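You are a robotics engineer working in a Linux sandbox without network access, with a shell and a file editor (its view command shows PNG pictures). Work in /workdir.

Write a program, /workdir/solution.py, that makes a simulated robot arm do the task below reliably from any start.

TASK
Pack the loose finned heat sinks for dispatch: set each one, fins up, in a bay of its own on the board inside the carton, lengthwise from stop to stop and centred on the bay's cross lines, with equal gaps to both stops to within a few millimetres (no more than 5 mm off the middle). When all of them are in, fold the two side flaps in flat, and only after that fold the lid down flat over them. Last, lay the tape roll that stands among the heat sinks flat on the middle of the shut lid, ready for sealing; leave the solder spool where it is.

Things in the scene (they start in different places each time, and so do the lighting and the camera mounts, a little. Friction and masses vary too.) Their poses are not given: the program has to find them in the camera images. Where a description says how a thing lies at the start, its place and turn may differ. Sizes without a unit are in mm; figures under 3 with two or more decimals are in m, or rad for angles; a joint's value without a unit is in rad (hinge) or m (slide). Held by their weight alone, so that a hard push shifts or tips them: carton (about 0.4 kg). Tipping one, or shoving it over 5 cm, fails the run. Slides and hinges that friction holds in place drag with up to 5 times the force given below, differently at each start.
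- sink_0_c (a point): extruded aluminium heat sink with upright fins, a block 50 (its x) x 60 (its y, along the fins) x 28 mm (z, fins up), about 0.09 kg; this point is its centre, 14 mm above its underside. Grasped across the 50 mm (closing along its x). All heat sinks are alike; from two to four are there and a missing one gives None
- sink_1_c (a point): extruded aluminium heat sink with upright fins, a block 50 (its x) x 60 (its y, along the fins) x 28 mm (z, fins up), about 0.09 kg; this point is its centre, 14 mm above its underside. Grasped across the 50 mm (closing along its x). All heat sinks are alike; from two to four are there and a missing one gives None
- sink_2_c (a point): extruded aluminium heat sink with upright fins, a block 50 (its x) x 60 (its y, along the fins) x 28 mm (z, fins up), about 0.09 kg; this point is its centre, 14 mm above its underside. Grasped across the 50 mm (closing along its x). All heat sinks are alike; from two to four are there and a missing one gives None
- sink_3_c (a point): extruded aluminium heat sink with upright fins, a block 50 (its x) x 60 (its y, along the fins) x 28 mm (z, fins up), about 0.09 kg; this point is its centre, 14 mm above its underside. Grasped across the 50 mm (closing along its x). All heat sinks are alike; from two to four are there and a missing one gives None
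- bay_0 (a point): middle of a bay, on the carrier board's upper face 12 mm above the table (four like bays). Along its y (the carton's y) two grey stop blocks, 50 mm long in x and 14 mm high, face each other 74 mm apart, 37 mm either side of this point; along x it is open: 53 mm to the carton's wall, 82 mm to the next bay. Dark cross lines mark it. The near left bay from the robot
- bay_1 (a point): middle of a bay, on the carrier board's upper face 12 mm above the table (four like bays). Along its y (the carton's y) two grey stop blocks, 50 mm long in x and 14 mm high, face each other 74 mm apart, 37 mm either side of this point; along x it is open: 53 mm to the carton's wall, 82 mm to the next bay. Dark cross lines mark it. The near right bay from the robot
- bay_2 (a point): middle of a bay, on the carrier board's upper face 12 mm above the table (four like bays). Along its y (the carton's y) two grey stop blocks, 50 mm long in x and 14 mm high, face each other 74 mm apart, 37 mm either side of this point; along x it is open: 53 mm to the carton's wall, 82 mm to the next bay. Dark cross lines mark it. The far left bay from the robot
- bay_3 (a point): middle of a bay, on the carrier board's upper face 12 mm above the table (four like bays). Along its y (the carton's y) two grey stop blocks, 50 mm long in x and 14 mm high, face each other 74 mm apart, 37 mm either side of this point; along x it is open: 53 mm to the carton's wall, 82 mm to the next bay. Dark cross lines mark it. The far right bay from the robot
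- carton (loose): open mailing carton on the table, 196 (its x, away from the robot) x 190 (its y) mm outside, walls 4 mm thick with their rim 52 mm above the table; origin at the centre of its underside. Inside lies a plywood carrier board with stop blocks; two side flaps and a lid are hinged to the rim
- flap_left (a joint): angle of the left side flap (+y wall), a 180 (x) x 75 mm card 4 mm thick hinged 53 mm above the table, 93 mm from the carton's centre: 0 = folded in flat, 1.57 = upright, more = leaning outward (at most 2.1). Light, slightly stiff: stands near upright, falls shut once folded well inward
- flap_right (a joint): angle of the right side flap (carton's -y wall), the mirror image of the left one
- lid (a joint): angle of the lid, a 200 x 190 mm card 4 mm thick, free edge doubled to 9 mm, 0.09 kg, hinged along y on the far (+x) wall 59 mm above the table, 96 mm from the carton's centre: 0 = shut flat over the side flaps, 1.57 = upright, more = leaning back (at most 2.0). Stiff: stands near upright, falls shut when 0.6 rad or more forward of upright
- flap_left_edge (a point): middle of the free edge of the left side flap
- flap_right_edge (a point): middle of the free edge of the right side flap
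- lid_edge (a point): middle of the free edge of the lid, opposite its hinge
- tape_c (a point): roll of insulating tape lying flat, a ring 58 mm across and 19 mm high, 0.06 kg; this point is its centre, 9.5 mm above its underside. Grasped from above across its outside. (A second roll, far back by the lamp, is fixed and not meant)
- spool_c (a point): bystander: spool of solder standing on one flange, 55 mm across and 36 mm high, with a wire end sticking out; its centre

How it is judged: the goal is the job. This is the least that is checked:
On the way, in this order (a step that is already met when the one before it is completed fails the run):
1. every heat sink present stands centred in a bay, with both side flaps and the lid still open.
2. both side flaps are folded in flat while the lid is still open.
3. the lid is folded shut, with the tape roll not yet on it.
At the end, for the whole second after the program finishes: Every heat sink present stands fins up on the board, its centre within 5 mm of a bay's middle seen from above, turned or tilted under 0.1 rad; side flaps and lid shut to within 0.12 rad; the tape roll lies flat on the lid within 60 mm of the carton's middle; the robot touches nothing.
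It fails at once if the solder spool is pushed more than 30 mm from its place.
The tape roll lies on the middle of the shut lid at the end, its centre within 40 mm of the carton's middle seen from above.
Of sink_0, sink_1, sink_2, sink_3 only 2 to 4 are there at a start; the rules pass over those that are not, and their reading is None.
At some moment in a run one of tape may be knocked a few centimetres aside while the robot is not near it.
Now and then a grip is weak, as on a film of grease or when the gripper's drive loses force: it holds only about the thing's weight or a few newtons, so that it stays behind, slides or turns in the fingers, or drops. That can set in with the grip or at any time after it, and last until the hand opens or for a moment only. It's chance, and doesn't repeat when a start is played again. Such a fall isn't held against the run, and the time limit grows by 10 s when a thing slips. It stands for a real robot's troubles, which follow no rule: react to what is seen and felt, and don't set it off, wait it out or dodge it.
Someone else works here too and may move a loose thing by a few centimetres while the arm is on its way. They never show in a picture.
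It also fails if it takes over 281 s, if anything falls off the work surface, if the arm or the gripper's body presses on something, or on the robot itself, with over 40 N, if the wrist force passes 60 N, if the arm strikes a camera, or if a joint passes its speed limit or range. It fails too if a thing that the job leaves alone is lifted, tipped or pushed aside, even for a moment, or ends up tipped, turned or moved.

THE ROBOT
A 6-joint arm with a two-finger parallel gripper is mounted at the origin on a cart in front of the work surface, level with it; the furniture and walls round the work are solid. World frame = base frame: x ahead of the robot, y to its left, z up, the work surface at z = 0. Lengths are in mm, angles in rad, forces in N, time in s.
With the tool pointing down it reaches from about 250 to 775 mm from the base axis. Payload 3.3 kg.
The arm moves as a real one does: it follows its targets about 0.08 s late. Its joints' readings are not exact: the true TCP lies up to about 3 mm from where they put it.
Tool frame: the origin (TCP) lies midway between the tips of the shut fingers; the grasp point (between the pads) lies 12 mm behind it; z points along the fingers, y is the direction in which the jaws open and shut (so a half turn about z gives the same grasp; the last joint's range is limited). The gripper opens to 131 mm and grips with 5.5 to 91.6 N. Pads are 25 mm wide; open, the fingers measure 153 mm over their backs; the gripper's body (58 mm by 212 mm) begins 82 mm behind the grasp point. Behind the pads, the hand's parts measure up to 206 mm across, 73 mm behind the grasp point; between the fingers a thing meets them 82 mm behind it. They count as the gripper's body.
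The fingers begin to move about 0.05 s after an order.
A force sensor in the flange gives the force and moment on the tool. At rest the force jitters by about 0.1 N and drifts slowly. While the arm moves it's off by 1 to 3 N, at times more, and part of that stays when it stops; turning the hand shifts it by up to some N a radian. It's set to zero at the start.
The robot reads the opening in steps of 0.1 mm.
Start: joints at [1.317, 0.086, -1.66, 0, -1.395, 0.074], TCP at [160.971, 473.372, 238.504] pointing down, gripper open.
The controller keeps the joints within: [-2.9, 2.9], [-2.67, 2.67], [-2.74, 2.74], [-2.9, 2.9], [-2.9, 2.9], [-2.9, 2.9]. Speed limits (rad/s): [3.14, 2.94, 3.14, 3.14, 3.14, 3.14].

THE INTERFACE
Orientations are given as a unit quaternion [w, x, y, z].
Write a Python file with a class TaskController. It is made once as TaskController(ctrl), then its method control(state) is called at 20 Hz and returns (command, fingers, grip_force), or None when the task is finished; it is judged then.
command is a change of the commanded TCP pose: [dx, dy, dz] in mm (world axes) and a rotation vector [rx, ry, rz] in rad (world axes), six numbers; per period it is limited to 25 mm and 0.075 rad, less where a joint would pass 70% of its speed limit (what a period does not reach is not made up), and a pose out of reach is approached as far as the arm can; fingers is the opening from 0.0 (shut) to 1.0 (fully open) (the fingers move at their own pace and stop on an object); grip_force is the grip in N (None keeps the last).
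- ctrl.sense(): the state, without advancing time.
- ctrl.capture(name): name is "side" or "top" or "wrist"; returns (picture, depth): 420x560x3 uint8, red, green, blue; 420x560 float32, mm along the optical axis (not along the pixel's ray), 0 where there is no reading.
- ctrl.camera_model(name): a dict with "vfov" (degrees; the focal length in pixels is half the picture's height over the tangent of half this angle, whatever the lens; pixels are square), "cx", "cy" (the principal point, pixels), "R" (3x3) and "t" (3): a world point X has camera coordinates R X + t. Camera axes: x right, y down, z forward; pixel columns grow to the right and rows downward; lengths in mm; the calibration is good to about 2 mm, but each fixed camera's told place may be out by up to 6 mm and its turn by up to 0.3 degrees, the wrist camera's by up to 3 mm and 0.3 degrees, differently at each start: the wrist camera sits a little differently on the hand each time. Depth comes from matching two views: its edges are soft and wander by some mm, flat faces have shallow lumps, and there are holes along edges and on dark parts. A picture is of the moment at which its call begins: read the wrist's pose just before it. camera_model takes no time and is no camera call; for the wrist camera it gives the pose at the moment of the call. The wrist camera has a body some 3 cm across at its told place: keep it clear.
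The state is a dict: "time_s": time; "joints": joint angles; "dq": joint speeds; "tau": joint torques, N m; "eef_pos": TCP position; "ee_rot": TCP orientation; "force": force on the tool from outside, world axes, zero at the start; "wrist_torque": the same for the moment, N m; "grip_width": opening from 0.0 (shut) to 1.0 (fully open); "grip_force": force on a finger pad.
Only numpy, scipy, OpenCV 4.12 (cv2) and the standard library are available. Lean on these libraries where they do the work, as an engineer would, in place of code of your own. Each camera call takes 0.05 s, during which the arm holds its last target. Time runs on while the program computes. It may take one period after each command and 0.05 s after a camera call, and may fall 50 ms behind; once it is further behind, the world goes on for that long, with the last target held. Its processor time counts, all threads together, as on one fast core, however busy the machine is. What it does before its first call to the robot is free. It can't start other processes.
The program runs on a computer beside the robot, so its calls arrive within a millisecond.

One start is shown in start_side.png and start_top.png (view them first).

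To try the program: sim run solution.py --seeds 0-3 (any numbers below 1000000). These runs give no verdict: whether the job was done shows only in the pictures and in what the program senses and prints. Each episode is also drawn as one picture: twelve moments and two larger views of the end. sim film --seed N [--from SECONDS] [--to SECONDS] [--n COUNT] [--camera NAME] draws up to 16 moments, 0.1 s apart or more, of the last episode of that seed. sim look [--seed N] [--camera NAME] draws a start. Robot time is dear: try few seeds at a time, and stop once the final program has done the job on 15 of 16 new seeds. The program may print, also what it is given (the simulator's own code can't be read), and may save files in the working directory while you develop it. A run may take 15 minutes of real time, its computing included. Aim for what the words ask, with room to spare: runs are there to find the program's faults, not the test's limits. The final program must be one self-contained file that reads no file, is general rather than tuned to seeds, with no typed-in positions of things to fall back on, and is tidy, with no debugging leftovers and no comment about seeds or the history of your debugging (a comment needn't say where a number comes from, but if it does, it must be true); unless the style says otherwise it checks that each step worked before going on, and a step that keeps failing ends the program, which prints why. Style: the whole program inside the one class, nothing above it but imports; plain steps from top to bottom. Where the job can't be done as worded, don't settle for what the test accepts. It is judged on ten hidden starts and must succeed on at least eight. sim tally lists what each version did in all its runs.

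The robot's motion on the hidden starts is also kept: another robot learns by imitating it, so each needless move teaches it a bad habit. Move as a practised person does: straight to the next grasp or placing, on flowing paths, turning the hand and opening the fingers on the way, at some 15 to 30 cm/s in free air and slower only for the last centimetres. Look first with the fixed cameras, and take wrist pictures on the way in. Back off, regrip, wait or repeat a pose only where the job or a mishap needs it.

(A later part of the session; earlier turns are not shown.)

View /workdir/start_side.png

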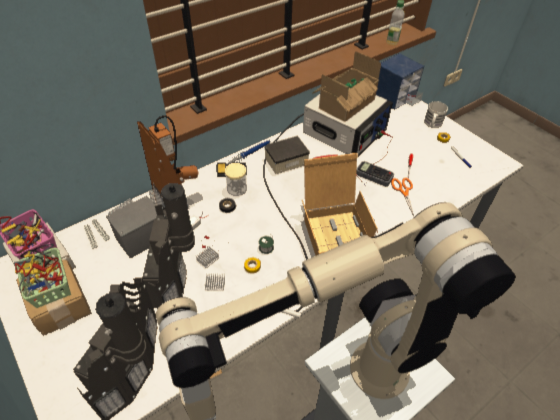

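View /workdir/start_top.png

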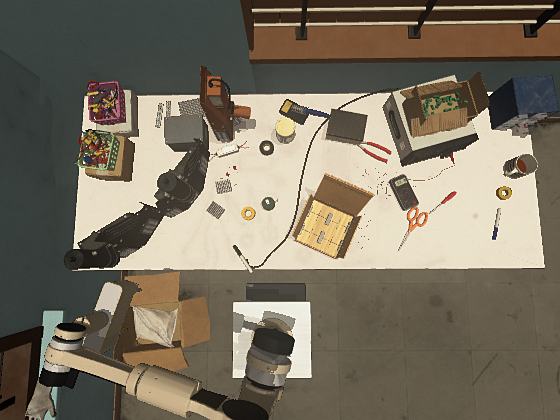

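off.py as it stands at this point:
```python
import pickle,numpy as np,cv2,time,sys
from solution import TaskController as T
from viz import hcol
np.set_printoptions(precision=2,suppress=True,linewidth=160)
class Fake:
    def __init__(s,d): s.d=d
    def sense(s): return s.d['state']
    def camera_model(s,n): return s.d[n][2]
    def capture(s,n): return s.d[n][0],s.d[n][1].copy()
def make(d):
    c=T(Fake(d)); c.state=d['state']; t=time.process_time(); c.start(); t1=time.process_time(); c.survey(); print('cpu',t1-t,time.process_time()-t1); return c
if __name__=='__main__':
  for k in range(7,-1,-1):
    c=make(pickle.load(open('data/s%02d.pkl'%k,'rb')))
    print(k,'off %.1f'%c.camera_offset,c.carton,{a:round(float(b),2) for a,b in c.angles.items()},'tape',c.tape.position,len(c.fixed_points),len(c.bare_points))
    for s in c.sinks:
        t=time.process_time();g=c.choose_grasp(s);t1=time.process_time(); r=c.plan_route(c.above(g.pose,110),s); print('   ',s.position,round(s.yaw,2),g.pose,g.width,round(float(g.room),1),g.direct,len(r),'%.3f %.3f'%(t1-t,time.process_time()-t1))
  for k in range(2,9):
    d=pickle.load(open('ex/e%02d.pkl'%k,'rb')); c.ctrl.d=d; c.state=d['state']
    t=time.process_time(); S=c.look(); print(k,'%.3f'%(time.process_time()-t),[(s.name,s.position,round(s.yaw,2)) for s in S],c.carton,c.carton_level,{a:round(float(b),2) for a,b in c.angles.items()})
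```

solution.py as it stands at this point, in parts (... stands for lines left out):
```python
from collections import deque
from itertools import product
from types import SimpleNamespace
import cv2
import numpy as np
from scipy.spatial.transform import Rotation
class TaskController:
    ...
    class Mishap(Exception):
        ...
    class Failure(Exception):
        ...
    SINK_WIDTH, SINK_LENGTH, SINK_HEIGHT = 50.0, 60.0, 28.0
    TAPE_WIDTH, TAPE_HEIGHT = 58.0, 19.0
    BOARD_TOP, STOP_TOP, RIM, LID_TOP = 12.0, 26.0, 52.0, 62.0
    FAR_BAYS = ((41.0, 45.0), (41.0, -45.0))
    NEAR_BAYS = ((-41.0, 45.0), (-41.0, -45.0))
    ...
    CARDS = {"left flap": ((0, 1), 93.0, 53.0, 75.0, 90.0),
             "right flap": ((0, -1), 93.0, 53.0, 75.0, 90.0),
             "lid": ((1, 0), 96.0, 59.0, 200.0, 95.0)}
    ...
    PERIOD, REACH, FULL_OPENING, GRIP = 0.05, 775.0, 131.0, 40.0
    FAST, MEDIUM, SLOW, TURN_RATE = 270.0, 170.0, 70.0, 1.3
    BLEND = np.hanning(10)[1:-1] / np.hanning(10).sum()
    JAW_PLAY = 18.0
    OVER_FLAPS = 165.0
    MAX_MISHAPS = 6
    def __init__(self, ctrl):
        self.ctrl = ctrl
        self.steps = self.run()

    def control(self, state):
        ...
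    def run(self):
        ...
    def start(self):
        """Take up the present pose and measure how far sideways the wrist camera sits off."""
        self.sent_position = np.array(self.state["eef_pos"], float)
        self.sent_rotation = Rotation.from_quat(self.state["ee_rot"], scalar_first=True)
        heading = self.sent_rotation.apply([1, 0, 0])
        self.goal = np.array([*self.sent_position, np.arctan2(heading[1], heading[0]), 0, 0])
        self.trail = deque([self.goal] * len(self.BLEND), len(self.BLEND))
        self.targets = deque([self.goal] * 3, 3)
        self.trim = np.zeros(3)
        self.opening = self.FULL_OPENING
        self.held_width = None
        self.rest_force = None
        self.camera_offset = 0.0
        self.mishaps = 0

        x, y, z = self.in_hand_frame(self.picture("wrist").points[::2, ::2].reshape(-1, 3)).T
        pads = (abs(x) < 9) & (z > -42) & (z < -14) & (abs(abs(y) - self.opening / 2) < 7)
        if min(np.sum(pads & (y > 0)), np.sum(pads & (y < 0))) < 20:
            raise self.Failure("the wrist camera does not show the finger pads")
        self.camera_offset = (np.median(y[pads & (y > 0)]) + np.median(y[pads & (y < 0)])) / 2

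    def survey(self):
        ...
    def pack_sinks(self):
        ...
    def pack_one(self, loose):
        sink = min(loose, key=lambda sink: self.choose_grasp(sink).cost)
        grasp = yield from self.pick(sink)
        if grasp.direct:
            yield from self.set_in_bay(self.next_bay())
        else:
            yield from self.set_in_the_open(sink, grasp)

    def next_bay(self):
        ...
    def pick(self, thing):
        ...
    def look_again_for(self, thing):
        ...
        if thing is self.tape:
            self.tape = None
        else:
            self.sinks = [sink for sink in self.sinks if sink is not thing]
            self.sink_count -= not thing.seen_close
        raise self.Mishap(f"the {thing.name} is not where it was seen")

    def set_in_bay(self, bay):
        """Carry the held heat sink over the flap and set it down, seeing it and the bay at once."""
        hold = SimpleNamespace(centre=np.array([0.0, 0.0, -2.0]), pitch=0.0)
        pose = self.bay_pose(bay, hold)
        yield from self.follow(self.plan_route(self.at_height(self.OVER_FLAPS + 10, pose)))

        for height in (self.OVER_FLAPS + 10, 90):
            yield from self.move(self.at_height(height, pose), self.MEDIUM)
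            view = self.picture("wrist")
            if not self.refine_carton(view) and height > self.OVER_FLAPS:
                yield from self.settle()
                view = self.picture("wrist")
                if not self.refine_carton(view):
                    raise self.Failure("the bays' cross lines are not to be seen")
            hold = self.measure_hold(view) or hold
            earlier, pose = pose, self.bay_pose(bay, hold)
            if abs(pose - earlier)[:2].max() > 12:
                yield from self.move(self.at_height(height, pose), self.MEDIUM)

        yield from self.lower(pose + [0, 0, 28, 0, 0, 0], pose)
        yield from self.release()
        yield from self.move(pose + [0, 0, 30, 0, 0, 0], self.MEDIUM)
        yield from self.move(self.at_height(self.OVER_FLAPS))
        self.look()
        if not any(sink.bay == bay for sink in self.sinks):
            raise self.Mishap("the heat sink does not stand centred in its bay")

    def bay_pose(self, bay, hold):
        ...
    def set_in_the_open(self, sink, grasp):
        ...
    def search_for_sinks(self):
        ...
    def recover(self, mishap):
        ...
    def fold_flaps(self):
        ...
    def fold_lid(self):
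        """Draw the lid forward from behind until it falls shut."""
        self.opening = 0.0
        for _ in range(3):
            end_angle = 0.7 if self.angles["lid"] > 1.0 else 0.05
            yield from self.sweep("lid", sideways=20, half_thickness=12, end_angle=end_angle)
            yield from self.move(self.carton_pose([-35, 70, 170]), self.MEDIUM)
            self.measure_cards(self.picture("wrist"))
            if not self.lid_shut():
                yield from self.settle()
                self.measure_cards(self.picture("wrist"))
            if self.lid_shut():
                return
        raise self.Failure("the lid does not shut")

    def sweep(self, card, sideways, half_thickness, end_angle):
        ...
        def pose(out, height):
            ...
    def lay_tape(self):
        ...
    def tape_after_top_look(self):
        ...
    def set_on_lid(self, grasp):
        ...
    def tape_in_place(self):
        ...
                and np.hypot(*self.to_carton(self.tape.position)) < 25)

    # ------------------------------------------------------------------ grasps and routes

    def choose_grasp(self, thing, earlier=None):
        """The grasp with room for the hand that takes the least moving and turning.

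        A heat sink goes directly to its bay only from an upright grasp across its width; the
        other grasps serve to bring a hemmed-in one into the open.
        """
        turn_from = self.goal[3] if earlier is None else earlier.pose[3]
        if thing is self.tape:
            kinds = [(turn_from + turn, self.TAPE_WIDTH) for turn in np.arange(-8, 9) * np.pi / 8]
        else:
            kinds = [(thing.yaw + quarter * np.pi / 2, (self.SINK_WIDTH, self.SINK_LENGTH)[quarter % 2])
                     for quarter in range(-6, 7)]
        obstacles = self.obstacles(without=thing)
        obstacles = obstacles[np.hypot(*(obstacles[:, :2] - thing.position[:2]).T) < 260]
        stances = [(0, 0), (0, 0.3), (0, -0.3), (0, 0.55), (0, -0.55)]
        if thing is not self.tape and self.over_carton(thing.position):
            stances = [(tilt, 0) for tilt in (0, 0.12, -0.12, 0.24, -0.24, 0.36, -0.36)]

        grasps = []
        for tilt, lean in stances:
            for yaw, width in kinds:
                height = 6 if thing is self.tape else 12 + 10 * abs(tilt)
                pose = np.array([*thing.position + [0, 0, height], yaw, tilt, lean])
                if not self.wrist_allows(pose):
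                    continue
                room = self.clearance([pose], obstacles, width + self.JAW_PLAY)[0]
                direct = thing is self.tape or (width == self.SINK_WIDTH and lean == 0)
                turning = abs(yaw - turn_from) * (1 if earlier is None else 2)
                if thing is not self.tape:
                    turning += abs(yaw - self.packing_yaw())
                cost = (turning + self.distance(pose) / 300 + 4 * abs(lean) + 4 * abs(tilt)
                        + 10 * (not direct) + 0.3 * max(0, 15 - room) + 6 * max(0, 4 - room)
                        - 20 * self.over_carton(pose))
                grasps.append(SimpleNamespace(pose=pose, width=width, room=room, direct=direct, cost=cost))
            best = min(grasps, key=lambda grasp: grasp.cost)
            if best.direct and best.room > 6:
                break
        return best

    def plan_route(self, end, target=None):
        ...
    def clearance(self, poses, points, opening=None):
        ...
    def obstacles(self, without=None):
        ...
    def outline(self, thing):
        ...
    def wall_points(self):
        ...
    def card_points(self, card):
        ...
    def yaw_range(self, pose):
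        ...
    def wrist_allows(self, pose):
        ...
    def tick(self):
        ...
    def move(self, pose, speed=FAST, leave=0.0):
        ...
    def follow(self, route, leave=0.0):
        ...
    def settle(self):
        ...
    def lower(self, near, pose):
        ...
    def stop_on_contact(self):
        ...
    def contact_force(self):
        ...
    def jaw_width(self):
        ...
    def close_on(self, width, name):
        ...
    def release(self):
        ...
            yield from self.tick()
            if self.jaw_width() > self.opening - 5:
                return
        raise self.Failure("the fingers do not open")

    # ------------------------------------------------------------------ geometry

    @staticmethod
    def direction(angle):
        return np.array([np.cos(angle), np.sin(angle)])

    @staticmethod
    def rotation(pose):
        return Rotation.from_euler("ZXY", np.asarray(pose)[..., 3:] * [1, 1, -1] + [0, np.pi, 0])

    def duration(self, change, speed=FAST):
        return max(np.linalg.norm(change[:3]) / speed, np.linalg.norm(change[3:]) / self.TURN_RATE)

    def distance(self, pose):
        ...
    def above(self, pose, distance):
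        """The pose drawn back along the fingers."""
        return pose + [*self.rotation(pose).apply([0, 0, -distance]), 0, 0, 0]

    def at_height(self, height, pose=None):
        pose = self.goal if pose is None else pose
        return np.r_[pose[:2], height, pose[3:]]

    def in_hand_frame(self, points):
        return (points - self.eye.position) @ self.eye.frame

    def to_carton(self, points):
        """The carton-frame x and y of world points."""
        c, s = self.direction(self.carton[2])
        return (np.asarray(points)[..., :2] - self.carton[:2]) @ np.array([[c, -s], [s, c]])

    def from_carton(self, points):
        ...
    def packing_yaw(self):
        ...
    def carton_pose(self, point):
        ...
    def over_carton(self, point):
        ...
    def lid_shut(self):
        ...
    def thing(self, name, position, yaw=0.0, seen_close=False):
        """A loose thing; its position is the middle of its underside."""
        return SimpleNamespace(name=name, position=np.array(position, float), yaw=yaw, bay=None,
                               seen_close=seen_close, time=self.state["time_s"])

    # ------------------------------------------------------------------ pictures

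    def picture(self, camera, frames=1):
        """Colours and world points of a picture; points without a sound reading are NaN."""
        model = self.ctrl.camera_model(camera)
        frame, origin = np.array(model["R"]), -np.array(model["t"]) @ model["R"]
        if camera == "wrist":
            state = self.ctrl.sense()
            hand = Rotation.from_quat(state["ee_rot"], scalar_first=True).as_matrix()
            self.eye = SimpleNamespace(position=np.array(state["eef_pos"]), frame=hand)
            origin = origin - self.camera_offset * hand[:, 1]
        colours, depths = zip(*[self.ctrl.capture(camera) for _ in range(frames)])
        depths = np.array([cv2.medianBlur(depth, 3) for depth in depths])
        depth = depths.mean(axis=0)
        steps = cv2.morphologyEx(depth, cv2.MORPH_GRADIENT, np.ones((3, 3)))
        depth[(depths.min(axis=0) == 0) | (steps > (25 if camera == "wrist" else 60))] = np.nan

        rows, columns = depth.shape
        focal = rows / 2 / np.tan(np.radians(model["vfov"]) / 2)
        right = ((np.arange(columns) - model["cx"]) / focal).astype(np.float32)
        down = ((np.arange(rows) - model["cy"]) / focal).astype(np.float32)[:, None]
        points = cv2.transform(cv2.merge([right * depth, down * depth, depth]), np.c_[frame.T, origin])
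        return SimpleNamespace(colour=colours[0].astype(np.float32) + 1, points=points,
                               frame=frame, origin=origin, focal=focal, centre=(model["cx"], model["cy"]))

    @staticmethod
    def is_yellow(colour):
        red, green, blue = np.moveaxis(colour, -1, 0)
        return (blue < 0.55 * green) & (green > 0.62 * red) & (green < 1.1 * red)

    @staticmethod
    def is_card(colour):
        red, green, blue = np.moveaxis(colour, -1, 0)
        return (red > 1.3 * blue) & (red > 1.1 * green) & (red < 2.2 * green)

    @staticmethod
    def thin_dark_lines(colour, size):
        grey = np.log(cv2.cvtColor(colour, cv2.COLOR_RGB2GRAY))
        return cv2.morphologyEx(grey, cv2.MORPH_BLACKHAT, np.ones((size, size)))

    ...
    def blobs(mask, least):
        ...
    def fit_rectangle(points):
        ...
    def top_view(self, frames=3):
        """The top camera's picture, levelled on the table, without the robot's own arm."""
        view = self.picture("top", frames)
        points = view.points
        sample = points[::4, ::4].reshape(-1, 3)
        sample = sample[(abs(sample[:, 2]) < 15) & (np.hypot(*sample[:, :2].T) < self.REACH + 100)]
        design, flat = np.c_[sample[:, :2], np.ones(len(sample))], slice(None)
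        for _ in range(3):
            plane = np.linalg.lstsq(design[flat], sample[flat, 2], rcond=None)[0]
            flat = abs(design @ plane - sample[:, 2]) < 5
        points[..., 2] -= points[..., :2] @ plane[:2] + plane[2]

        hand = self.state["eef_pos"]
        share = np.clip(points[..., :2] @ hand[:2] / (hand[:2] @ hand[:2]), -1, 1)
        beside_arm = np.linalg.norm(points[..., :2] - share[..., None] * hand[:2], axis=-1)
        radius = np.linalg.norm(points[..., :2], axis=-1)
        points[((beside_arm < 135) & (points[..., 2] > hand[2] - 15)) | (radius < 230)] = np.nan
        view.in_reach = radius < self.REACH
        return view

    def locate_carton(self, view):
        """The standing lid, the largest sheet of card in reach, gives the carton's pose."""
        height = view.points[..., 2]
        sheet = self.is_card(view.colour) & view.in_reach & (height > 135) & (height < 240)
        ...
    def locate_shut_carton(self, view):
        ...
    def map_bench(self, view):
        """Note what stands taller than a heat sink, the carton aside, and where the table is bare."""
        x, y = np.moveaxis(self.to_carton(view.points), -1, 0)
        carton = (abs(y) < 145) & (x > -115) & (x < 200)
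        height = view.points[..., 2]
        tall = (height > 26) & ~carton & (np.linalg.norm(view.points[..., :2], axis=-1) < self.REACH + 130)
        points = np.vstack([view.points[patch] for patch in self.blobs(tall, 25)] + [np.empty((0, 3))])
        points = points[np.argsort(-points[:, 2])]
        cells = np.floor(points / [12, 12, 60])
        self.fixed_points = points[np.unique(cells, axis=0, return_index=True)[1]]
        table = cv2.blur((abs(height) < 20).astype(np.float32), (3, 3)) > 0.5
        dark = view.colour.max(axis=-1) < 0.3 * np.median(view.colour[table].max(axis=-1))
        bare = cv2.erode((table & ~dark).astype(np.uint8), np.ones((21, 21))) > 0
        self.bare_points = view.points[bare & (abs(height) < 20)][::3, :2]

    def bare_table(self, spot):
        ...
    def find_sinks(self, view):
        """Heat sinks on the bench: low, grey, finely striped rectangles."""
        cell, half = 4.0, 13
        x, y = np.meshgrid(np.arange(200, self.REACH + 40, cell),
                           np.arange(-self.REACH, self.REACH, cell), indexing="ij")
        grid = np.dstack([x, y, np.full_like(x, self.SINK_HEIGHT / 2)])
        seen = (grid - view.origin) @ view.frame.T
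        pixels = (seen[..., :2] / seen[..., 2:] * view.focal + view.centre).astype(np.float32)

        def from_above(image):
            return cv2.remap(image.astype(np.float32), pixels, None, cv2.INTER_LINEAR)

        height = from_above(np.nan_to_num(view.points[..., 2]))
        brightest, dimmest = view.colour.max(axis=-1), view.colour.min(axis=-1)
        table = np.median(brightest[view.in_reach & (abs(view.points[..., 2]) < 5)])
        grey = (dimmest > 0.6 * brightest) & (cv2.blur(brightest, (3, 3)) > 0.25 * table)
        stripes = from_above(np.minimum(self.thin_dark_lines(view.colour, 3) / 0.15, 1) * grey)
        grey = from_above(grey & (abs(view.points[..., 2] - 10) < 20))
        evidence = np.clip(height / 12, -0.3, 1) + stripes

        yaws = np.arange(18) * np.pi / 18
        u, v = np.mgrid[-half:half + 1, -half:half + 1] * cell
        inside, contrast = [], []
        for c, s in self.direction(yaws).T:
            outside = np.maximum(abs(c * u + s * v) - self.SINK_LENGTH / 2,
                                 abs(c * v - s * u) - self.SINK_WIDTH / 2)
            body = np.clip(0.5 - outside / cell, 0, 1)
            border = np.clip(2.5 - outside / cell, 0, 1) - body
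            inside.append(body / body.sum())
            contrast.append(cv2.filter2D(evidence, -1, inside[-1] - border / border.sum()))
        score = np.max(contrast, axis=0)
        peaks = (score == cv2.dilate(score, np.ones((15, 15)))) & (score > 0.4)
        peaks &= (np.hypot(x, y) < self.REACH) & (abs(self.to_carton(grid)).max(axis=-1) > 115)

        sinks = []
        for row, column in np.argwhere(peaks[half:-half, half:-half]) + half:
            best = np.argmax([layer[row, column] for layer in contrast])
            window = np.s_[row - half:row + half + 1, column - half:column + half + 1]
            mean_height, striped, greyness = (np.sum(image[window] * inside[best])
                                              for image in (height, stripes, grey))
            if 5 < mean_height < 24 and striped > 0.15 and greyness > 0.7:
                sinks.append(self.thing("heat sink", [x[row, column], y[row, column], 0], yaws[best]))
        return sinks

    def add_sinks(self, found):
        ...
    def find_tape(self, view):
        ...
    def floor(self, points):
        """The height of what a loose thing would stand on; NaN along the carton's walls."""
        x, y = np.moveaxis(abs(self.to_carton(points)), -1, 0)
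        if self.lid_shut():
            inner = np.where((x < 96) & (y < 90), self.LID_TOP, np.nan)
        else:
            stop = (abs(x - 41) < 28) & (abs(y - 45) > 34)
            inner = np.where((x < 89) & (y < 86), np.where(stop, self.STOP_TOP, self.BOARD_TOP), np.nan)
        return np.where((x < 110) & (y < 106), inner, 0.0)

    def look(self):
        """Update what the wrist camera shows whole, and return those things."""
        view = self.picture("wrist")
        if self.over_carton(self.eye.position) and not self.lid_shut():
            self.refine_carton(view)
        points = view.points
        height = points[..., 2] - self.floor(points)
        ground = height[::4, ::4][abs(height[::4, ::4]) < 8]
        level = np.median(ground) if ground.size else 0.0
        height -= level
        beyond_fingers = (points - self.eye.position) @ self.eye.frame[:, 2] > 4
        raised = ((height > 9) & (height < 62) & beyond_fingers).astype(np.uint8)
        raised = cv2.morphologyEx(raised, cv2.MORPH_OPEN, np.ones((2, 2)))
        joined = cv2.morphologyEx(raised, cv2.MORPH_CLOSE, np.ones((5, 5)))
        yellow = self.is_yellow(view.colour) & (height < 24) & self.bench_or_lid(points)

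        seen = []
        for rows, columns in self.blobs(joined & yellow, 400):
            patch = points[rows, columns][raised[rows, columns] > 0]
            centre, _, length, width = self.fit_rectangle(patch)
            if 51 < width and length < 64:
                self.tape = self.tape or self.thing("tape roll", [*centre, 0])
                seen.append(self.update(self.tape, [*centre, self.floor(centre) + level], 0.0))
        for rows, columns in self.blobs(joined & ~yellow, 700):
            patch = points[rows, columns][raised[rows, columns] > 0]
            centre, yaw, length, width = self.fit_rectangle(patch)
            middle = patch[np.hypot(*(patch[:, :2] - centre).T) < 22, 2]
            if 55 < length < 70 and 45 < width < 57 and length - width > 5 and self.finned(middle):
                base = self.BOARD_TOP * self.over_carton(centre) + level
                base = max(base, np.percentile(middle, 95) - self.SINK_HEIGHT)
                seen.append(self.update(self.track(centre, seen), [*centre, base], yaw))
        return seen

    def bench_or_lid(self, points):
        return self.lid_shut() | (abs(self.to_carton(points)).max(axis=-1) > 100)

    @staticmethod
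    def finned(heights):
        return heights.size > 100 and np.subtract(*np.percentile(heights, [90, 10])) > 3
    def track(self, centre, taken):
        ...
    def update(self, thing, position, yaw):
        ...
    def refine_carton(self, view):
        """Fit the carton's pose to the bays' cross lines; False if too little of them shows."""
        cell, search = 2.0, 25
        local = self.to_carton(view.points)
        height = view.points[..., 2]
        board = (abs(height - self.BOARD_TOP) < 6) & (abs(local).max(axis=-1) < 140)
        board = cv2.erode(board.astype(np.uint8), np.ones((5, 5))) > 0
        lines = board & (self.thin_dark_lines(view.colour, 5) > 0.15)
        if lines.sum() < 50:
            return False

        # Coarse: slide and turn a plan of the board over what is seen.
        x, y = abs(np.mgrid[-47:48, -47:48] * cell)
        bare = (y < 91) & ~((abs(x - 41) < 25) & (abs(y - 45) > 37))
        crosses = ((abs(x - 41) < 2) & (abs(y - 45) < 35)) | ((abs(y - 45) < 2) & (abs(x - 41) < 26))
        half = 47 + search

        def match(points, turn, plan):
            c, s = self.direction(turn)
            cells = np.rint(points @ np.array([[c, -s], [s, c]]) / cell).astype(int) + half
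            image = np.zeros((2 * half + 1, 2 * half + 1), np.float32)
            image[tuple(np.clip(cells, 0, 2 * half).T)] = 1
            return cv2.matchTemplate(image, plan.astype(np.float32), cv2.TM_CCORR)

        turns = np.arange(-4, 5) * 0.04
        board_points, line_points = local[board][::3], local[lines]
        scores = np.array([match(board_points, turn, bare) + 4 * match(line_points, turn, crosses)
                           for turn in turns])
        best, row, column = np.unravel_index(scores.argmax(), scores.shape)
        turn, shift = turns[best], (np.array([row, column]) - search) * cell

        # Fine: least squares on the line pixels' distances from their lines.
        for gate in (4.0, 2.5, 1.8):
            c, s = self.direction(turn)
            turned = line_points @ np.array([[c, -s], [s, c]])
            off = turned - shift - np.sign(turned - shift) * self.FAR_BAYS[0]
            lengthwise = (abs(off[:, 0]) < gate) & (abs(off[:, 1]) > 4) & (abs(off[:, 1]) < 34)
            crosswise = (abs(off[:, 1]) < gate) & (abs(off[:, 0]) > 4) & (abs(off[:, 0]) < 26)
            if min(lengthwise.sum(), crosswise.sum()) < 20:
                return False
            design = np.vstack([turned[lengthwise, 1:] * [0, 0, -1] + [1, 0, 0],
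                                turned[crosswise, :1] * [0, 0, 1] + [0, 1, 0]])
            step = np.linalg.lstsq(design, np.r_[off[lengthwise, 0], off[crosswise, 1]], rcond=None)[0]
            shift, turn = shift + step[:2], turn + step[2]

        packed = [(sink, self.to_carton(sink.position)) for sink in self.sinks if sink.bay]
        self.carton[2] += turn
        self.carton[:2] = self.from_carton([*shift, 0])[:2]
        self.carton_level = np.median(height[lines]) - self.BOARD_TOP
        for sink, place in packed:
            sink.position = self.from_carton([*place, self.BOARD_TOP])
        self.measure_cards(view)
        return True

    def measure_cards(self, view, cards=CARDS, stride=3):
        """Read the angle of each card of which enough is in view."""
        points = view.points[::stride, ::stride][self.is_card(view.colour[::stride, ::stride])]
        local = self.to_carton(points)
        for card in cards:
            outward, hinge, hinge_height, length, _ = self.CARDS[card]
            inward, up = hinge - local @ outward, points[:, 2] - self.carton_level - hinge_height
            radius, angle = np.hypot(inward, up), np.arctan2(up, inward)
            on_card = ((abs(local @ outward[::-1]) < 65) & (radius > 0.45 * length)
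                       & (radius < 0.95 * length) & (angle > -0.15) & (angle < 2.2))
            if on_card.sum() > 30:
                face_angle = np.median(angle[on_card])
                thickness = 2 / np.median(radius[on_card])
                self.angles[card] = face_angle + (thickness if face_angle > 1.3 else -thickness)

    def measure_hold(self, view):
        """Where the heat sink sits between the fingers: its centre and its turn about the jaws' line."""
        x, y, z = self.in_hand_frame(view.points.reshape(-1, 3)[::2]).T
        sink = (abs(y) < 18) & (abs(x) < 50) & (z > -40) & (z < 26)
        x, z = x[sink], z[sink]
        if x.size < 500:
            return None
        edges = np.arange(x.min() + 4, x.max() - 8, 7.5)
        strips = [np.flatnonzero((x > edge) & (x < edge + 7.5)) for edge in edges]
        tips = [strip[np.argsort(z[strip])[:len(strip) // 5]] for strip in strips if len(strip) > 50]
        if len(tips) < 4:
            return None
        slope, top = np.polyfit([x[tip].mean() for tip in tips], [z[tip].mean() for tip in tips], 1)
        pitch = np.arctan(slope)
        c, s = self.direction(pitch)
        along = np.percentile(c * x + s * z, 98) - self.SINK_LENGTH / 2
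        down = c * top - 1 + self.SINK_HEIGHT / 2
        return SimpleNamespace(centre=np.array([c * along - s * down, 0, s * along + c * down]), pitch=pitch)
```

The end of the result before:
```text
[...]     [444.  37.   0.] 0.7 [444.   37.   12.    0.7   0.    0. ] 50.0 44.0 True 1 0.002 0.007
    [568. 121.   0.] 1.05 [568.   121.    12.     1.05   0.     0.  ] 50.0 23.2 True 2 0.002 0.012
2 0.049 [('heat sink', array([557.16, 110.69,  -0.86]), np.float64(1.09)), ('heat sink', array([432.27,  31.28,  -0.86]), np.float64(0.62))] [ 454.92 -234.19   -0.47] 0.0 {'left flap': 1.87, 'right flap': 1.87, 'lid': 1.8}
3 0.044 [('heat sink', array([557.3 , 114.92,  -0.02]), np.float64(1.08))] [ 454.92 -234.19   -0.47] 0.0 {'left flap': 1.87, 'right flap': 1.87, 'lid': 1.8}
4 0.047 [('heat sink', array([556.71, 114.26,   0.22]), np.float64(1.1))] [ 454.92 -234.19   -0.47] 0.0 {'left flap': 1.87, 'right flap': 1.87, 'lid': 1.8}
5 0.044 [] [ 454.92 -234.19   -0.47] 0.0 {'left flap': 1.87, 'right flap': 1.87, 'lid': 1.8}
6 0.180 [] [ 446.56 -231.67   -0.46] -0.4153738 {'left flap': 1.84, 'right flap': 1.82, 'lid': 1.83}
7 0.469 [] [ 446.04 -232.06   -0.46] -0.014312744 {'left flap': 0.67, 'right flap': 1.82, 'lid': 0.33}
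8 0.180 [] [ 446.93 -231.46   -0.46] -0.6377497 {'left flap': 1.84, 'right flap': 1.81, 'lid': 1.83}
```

```bash
cd /workdir; cat > p1.py <<'E'
import re
s=open('solution.py').read()
def rep(a,b,n=1):
    global s
    assert s.count(a)>=1,a
    assert n==0 or s.count(a)==n,(a,s.count(a))
    s=s.replace(a,b)
rep('''        self.ctrl = ctrl
''','''        cv2.setNumThreads(1)
        self.ctrl = ctrl
''')
rep('''        x, y, z = self.in_hand_frame(self.picture("wrist").points[::2, ::2].reshape(-1, 3)).T
''','''        x, y, z = self.picture("wrist").in_hand
''')
rep('''    def in_hand_frame(self, points):
        return (points - self.eye.position) @ self.eye.frame

''','')
a=s.index('    def picture(self'); b=s.index('    @staticmethod\n    def is_yellow')
s=s[:a]+'''    def picture(self, camera, frames=1):
        """Colours and world points of a picture; points without a sound reading are NaN.

        A wrist picture also has its points in the hand's frame, and only there the hand itself.
        """
        model, state = self.ctrl.camera_model(camera), self.ctrl.sense()
        colours, depths = zip(*[self.ctrl.capture(camera) for _ in range(frames)])
        depths = np.array([cv2.medianBlur(depth, 3) for depth in depths])
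        depth = depths.mean(axis=0)
        steps = cv2.morphologyEx(depth, cv2.MORPH_GRADIENT, np.ones((3, 3)))
        depth[(depths.min(axis=0) == 0) | (steps > (25 if camera == "wrist" else 60))] = np.nan

        rows, columns = depth.shape
        focal = rows / 2 / np.tan(np.radians(model["vfov"]) / 2)
        right = ((np.arange(columns) - model["cx"]) / focal).astype(np.float32)
        down = ((np.arange(rows) - model["cy"]) / focal).astype(np.float32)[:, None]
        rays = cv2.merge([right * depth, down * depth, depth])
        frame, origin = np.array(model["R"]), -np.array(model["t"]) @ model["R"]
        view = SimpleNamespace(colour=colours[0], frame=frame, origin=origin, focal=focal,
                               centre=(model["cx"], model["cy"]), hand=np.array(state["eef_pos"]))
        if camera == "wrist":
            hand = Rotation.from_quat(state["ee_rot"], scalar_first=True).as_matrix()
            origin = origin - self.camera_offset * hand[:, 1]
            to_hand = hand.T @ np.c_[frame.T, origin - view.hand]
            x, _, z = view.in_hand = cv2.split(cv2.transform(rays, to_hand))
            own = (abs(x) < 36) & (z < (18 if self.held_width else 3))
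            view.hidden = cv2.dilate(own.astype(np.uint8), np.ones((7, 7))) > 0
            view.hidden[[0, 1, -2, -1]] = view.hidden[:, [0, 1, -2, -1]] = True
            rays[..., 2][view.hidden] = np.nan
        view.points = cv2.transform(rays, np.c_[frame.T, origin])
        return view

'''+s[b:]
rep('''        red, green, blue = np.moveaxis(colour, -1, 0)
''','''        red, green, blue = np.moveaxis(colour, -1, 0).astype(np.float32)
''',2)
rep("np.log(cv2.cvtColor(colour, cv2.COLOR_RGB2GRAY))","np.log(cv2.cvtColor(colour, cv2.COLOR_RGB2GRAY) + np.float32(1))")
rep('''        c, s = self.direction(self.carton[2])
        return (np.asarray(points)[..., :2] - self.carton[:2]) @ np.array([[c, -s], [s, c]])
''','''        points = np.asarray(points)
        c, s = self.direction(self.carton[2]).tolist()
        x, y = points[..., 0] - float(self.carton[0]), points[..., 1] - float(self.carton[1])
        return np.array([c * x + s * y, c * y - s * x])
''')
rep('''The carton-frame x and y of world points.''','''The carton-frame x and y of world points, as the two rows of the result.''')
rep("x, y = np.moveaxis(self.to_carton(view.points), -1, 0)","x, y = self.to_carton(view.points)")
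rep("x, y = np.moveaxis(abs(self.to_carton(points)), -1, 0)","x, y = abs(self.to_carton(points))")
rep("abs(self.to_carton(grid)).max(axis=-1)","abs(self.to_carton(grid)).max(axis=0)")
rep("abs(self.to_carton(points)).max(axis=-1)","abs(self.to_carton(points)).max(axis=0)")
rep("(abs(local).max(axis=-1) < 140)","(abs(local).max(axis=0) < 140)")
rep("local[board][::3], local[lines]","local[:, ::2, ::2][:, board[::2, ::2]].T, local[:, lines].T")
rep("        local = self.to_carton(points)\n        for card","        local = self.to_carton(points).T\n        for card")
rep('''        x, y, z = self.in_hand_frame(view.points.reshape(-1, 3)[::2]).T
''','''        x, y, z = view.in_hand
''')
rep("self.over_carton(self.eye.position)","self.over_carton(view.hand)")
rep('''        beyond_fingers = (points - self.eye.position) @ self.eye.frame[:, 2] > 4
        raised = ((height > 9) & (height < 62) & beyond_fingers).astype(np.uint8)
''','''        raised = ((height > 9) & (height < 62)).astype(np.uint8)
''')
rep('''        hand = self.state["eef_pos"]
        share = np.clip(points[..., :2] @ hand[:2] / (hand[:2] @ hand[:2]), -1, 1)
        beside_arm = np.linalg.norm(points[..., :2] - share[..., None] * hand[:2], axis=-1)
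        radius = np.linalg.norm(points[..., :2], axis=-1)
        points[((beside_arm < 135) & (points[..., 2] > hand[2] - 15)) | (radius < 230)] = np.nan
        view.in_reach = radius < self.REACH
''','''        hand_x, hand_y, hand_z = view.hand.tolist()
        share = np.clip((x * hand_x + y * hand_y) / (hand_x ** 2 + hand_y ** 2), -1, 1)
        beside_arm = cv2.magnitude(x - share * hand_x, y - share * hand_y)
        view.radius = cv2.magnitude(x, y)
        points[((beside_arm < 135) & (z > hand_z - 15)) | (view.radius < 230)] = np.nan
        view.in_reach = view.radius < self.REACH
''')
rep('''        points[..., 2] -= points[..., :2] @ plane[:2] + plane[2]
''','''        x, y, z = cv2.split(points)
        points[..., 2] -= plane[0] * x + plane[1] * y + plane[2]
''')
rep("(np.linalg.norm(view.points[..., :2], axis=-1) < self.REACH + 130)","(view.radius < self.REACH + 130)")
rep("brightest, dimmest = view.colour.max(axis=-1), view.colour.min(axis=-1)","channels = np.array(cv2.split(view.colour))\n        brightest, dimmest = channels.max(axis=0), channels.min(axis=0)")
rep('''        dark = view.colour.max(axis=-1) < 0.3 * np.median(view.colour[table].max(axis=-1))
''','''        grey = cv2.cvtColor(view.colour, cv2.COLOR_RGB2GRAY)
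        dark = grey < 0.3 * np.median(grey[table])
''')
rep('''        if self.lid_shut():
            inner =''','''        if self.lid_shut():
            inner =''')
# leaning grasps
rep("stances = [(0, 0), (0, 0.3), (0, -0.3), (0, 0.55), (0, -0.55)]","stances = [(0, lean) for lean in (0, 0.2, -0.2, 0.4, -0.4, 0.6, -0.6)]")
rep("(width == self.SINK_WIDTH and lean == 0)","(width == self.SINK_WIDTH and abs(lean) < 0.3)")
rep("only from an upright grasp across its width; the\n        other","only from a nearly upright grasp across its width;\n        the other")
rep("self.set_in_bay(self.next_bay())","self.set_in_bay(self.next_bay(), grasp)")
rep("def set_in_bay(self, bay):","def set_in_bay(self, bay, grasp):")
rep("pitch=0.0)","pitch=-grasp.pose[5])")
rep("height = 6 if thing is self.tape else 12 + 10 * abs(tilt)","height = 6 + 8 * abs(lean) if thing is self.tape else 12 + 10 * abs(tilt)")
a=s.index('        yellow = self.is_yellow(view.colour) & (height < 24)'); b=s.index('    def bench_or_lid')
s=s[:a]+'''        cut_off = cv2.dilate(view.hidden.astype(np.uint8), np.ones((5, 5))) > 0

        def patches(mask, least):
            for pixels in self.blobs(mask, least):
                if cut_off[pixels].sum() < 25:
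                    patch = points[pixels][raised[pixels] > 0]
                    yield patch, *self.fit_rectangle(patch)

        yellow = np.zeros_like(raised)
        yellow[joined > 0] = self.is_yellow(view.colour[joined > 0])
        seen = []
        for patch, centre, _, length, width in patches(yellow, 400):
            if 51 < width and length < 64:
                self.tape = self.tape or self.thing("tape roll", [*centre, 0])
                seen.append(self.update(self.tape, [*centre, self.floor(centre) + level], 0.0))
        for patch, centre, yaw, length, width in patches(joined - yellow, 700):
            middle = patch[np.hypot(*(patch[:, :2] - centre).T) < 22, 2]
            if 55 < length < 70 and 45 < width < 57 and length - width > 5 and self.finned(middle):
                base = self.BOARD_TOP * self.over_carton(centre) + level
                base = max(base, np.percentile(middle, 95) - self.SINK_HEIGHT)
                seen.append(self.update(self.track(centre, seen), [*centre, base], yaw))
        return seen

'''+s[s.index('    @staticmethod\n    def finned'):]
open('solution.py','w').write(s)
E
python3 p1.py; cat >> off.py <<'E'
  f=c.fit_rectangle
  def g(p): r=f(p); print('   rect',len(p),r); return r
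  c.fit_rectangle=g
  import cProfile
  for k in (3,4):
    d=pickle.load(open('ex/e%02d.pkl'%k,'rb')); c.ctrl.d=d; c.look()
  d=pickle.load(open('ex/e06.pkl','rb')); c.ctrl.d=d; c.fit_rectangle=f
  cProfile.run('c.look()',sort='tottime')
E
OPENBLAS_NUM_THREADS=1 python3 off.py | head -90
```

```text
cpu 0.13780538499999984 0.5081805570000002
7 off 0.8 [ 440.73 -227.02   -0.37] {'left flap': 1.95, 'right flap': 1.82, 'lid': 1.7} tape [446.06  41.15   0.  ] 836 3398
    [424. 261.   0.] 2.79 [424.   261.    12.    -0.35   0.     0.  ] 50.0 22.2 True 1 0.004 0.010
    [568.   1.   0.] 1.57 [568.     1.    12.    -1.57   0.     0.  ] 50.0 31.9 True 1 0.002 0.008
    [588. 133.   0.] 2.09 [588.   133.    12.    -1.05   0.     0.  ] 50.0 49.7 True 2 0.002 0.031
    [684.  33.   0.] 2.44 [684.   33.   12.   -0.7   0.    0. ] 50.0 38.0 True 2 0.002 0.015
cpu 0.04714201100000004 0.40362820099999963
6 off 2.1 [ 450.53 -291.93   -0.37] {'left flap': 1.57, 'right flap': 1.86, 'lid': 1.73} tape [541.25 119.25   0.  ] 822 3511
    [396. 237.   0.] 1.05 [396.   237.    12.     1.05   0.     0.  ] 50.0 57.3 True 1 0.003 0.006
    [544. -15.   0.] 1.4 [544.   -15.    12.    -1.75   0.     0.  ] 50.0 40.8 True 1 0.002 0.008
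cpu 0.01498719599999987 0.4057420760000001
5 off 1.4 [ 479.18 -253.53   -0.41] {'left flap': 2.04, 'right flap': 1.81, 'lid': 1.83} tape [399.53 301.95   0.  ] 871 4166
    [484.  53.   0.] 2.44 [484.   53.   12.   -0.7   0.    0. ] 50.0 42.3 True 1 0.003 0.007
    [604.   5.   0.] 1.05 [604.     5.    12.     1.05   0.     0.  ] 50.0 49.0 True 1 0.002 0.007
cpu 0.011406989999999784 0.3844492420000001
4 off 2.4 [ 452.64 -249.25   -0.36] {'left flap': 1.75, 'right flap': 1.99, 'lid': 1.86} tape [436.   239.02   0.  ] 837 4261
    [468.  77.   0.] 0.87 [468.    77.    12.     0.87   0.     0.  ] 50.0 51.4 True 1 0.002 0.008
    [596. -11.   0.] 0.0 [596. -11.  12.   0.   0.   0.] 50.0 32.5 True 1 0.002 0.008
    [604. 105.   0.] 2.09 [604.   105.    12.    -1.05   0.     0.  ] 50.0 47.3 True 2 0.002 0.027
cpu 0.04243789799999975 0.40513141799999985
3 off -0.7 [ 430.04 -214.4    -0.16] {'left flap': 1.86, 'right flap': 1.97, 'lid': 1.8} tape [560.88 129.87   0.  ] 828 4360
    [448. 281.   0.] 1.57 [448.   281.    12.    -1.57   0.     0.2 ] 50.0 9.1 True 2 0.004 0.024
    [564.  21.   0.] 1.05 [564.    21.    12.     1.05   0.     0.  ] 50.0 42.0 True 1 0.003 0.010
    [692.  49.   0.] 2.97 [692.    49.    12.    -0.17   0.     0.  ] 50.0 69.0 True 2 0.003 0.029
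cpu 0.045049288999999604 0.4018387780000001
2 off 1.5 [ 404.99 -268.97   -0.26] {'left flap': 1.57, 'right flap': 1.83, 'lid': 1.79} tape [457.31 135.23   0.  ] 821 3367
    [440.  25.   0.] 1.05 [440.    25.    12.     1.05   0.     0.  ] 50.0 49.1 True 1 0.002 0.006
    [448. 265.   0.] 2.27 [448.   265.    12.     2.27   0.     0.2 ] 50.0 12.7 True 1 0.003 0.007
    [568. 125.   0.] 1.57 [568.   125.    12.    -1.57   0.     0.  ] 50.0 36.7 True 2 0.002 0.016
    [576.   9.   0.] 2.79 [576.     9.    12.    -0.35   0.     0.  ] 50.0 33.1 True 1 0.002 0.007
cpu 0.029540216000000008 0.4106758620000006
1 off 2.0 [ 445.31 -324.74   -0.42] {'left flap': 1.84, 'right flap': 1.92, 'lid': 1.77} tape [646.77 161.3    0.  ] 790 3580
    [380. 365.   0.] 2.62 [380.   365.    12.    -0.52   0.     0.  ] 50.0 30.0 True 2 0.003 0.009
    [496. 101.   0.] 2.27 [496.   101.    12.    -0.87   0.     0.  ] 50.0 47.5 True 1 0.002 0.007
    [544. -23.   0.] 1.22 [544.   -23.    12.    -1.92   0.     0.  ] 50.0 51.0 True 2 0.002 0.007
    [564. 221.   0.] 0.35 [564.   221.    12.     0.35   0.    -0.2 ] 50.0 13.3 True 2 0.005 0.063
cpu 0.022941002999999682 0.4086933550000005
0 off 2.4 [ 454.92 -234.19   -0.47] {'left flap': 1.87, 'right flap': 1.87, 'lid': 1.8} tape [656.76  80.56   0.  ] 819 4343
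    [444.  37.   0.] 0.7 [444.   37.   12.    0.7   0.    0. ] 50.0 44.0 True 1 0.002 0.006
    [568. 121.   0.] 1.05 [568.   121.    12.     1.05   0.     0.  ] 50.0 23.2 True 2 0.002 0.011
2 0.018 [('heat sink', array([557.16, 110.69,  -0.85]), np.float64(1.09)), ('heat sink', array([432.27,  31.27,  -0.85]), np.float64(0.62))] [ 454.92 -234.19   -0.47] 0.0 {'left flap': 1.87, 'right flap': 1.87, 'lid': 1.8}
3 0.017 [] [ 454.92 -234.19   -0.47] 0.0 {'left flap': 1.87, 'right flap': 1.87, 'lid': 1.8}
4 0.063 [] [ 454.92 -234.19   -0.47] 0.0 {'left flap': 1.87, 'right flap': 1.87, 'lid': 1.8}
5 0.015 [] [ 454.92 -234.19   -0.47] 0.0 {'left flap': 1.87, 'right flap': 1.87, 'lid': 1.8}
6 0.145 [] [ 446.55 -231.66   -0.46] -0.41784954 {'left flap': 1.84, 'right flap': 1.87, 'lid': 1.83}
7 0.143 [] [ 446.03 -232.07   -0.46] -0.014389038 {'left flap': 1.84, 'right flap': 1.87, 'lid': 1.83}
8 0.130 [] [ 446.92 -231.46   -0.46] -0.6377497 {'left flap': 1.84, 'right flap': 1.8, 'lid': 1.83}
   rect 4093 (array([nan, nan]), np.float64(0.6082260455577468), np.float64(nan), np.float64(nan))
   rect 7023 (array([nan, nan]), np.float64(0.6338395299738019), np.float64(nan), np.float64(nan))
         1119 function calls in 0.142 seconds

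   Ordered by: internal time

   ncalls  tottime  percall  cumtime  percall filename:lineno(function)
       18    0.114    0.006    0.114    0.006 {matchTemplate}
        1    0.003    0.003    0.129    0.129 solution.py:929(refine_carton)
        4    0.002    0.001    0.003    0.001 solution.py:628(to_carton)
       18    0.002    0.000    0.118    0.007 solution.py:946(match)
       12    0.002    0.000    0.002    0.000 {built-in method numpy.lib.array_utils.normalize_axis_index}
        1    0.002    0.002    0.005    0.005 solution.py:983(measure_cards)
        2    0.002    0.001    0.002    0.001 {connectedComponentsWithStats}
        1    0.002    0.002    0.004    0.004 solution.py:857(floor)
        1    0.001    0.001    0.006    0.006 solution.py:659(picture)
        4    0.001    0.000    0.001    0.000 {morphologyEx}
        1    0.001    0.001    0.142    0.142 solution.py:867(look)
        2    0.001    0.000    0.001    0.000 {transform}
        1    0.001    0.001    0.001    0.001 {split}
       76    0.001    0.000    0.001    0.000 {built-in method numpy.array}
       26    0.001    0.000    0.001    0.000 {method 'reduce' of 'numpy.ufunc' objects}
       36    0.001    0.000    0.001    0.000 {built-in method builtins.abs}
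       55    0.001    0.000    0.001    0.000 {method 'astype' of 'numpy.ndarray' objects}
        1    0.000    0.000    0.000    0.000 {merge}
       18    0.000    0.000    0.001    0.000 _methods.py:98(_clip)
        7    0.000    0.000    0.001    0.000 _methods.py:117(_mean)
        1    0.000    0.000    0.000    0.000 solution.py:635(from_carton)
       25    0.000    0.000    0.000    0.000 solution.py:606(direction)
        1    0.000    0.000    0.000    0.000 {medianBlur}
        3    0.000    0.000    0.000    0.000 _linalg.py:2442(lstsq)
        1    0.000    0.000    0.001    0.001 solution.py:701(thin_dark_lines)
        3    0.000    0.000    0.000    0.000 shape_base.py:208(_arrays_for_stack_dispatcher)
        5    0.000    0.000    0.000    0.000 _index_tricks_impl.py:344(__getitem__)
        1    0.000    0.000    0.002    0.002 solution.py:696(is_card)
        6    0.000    0.000    0.001    0.000 _function_base_impl.py:4025(_median)
       36    0.000    0.000    0.000    0.000 getlimits.py:698(__init__)
        2    0.000    0.000    0.000    0.000 {dilate}
        1    0.000    0.000    0.000    0.000 {cvtColor}
        1    0.000    0.000    0.000    0.000 {method 'copy' of 'numpy.ndarray' objects}
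       18    0.000    0.000    0.001    0.000 fromnumeric.py:2241(clip)
        6    0.000    0.000    0.000    0.000 {method 'partition' of 'numpy.ndarray' objects}
        1    0.000    0.000    0.142    0.142 {built-in method builtins.exec}
```

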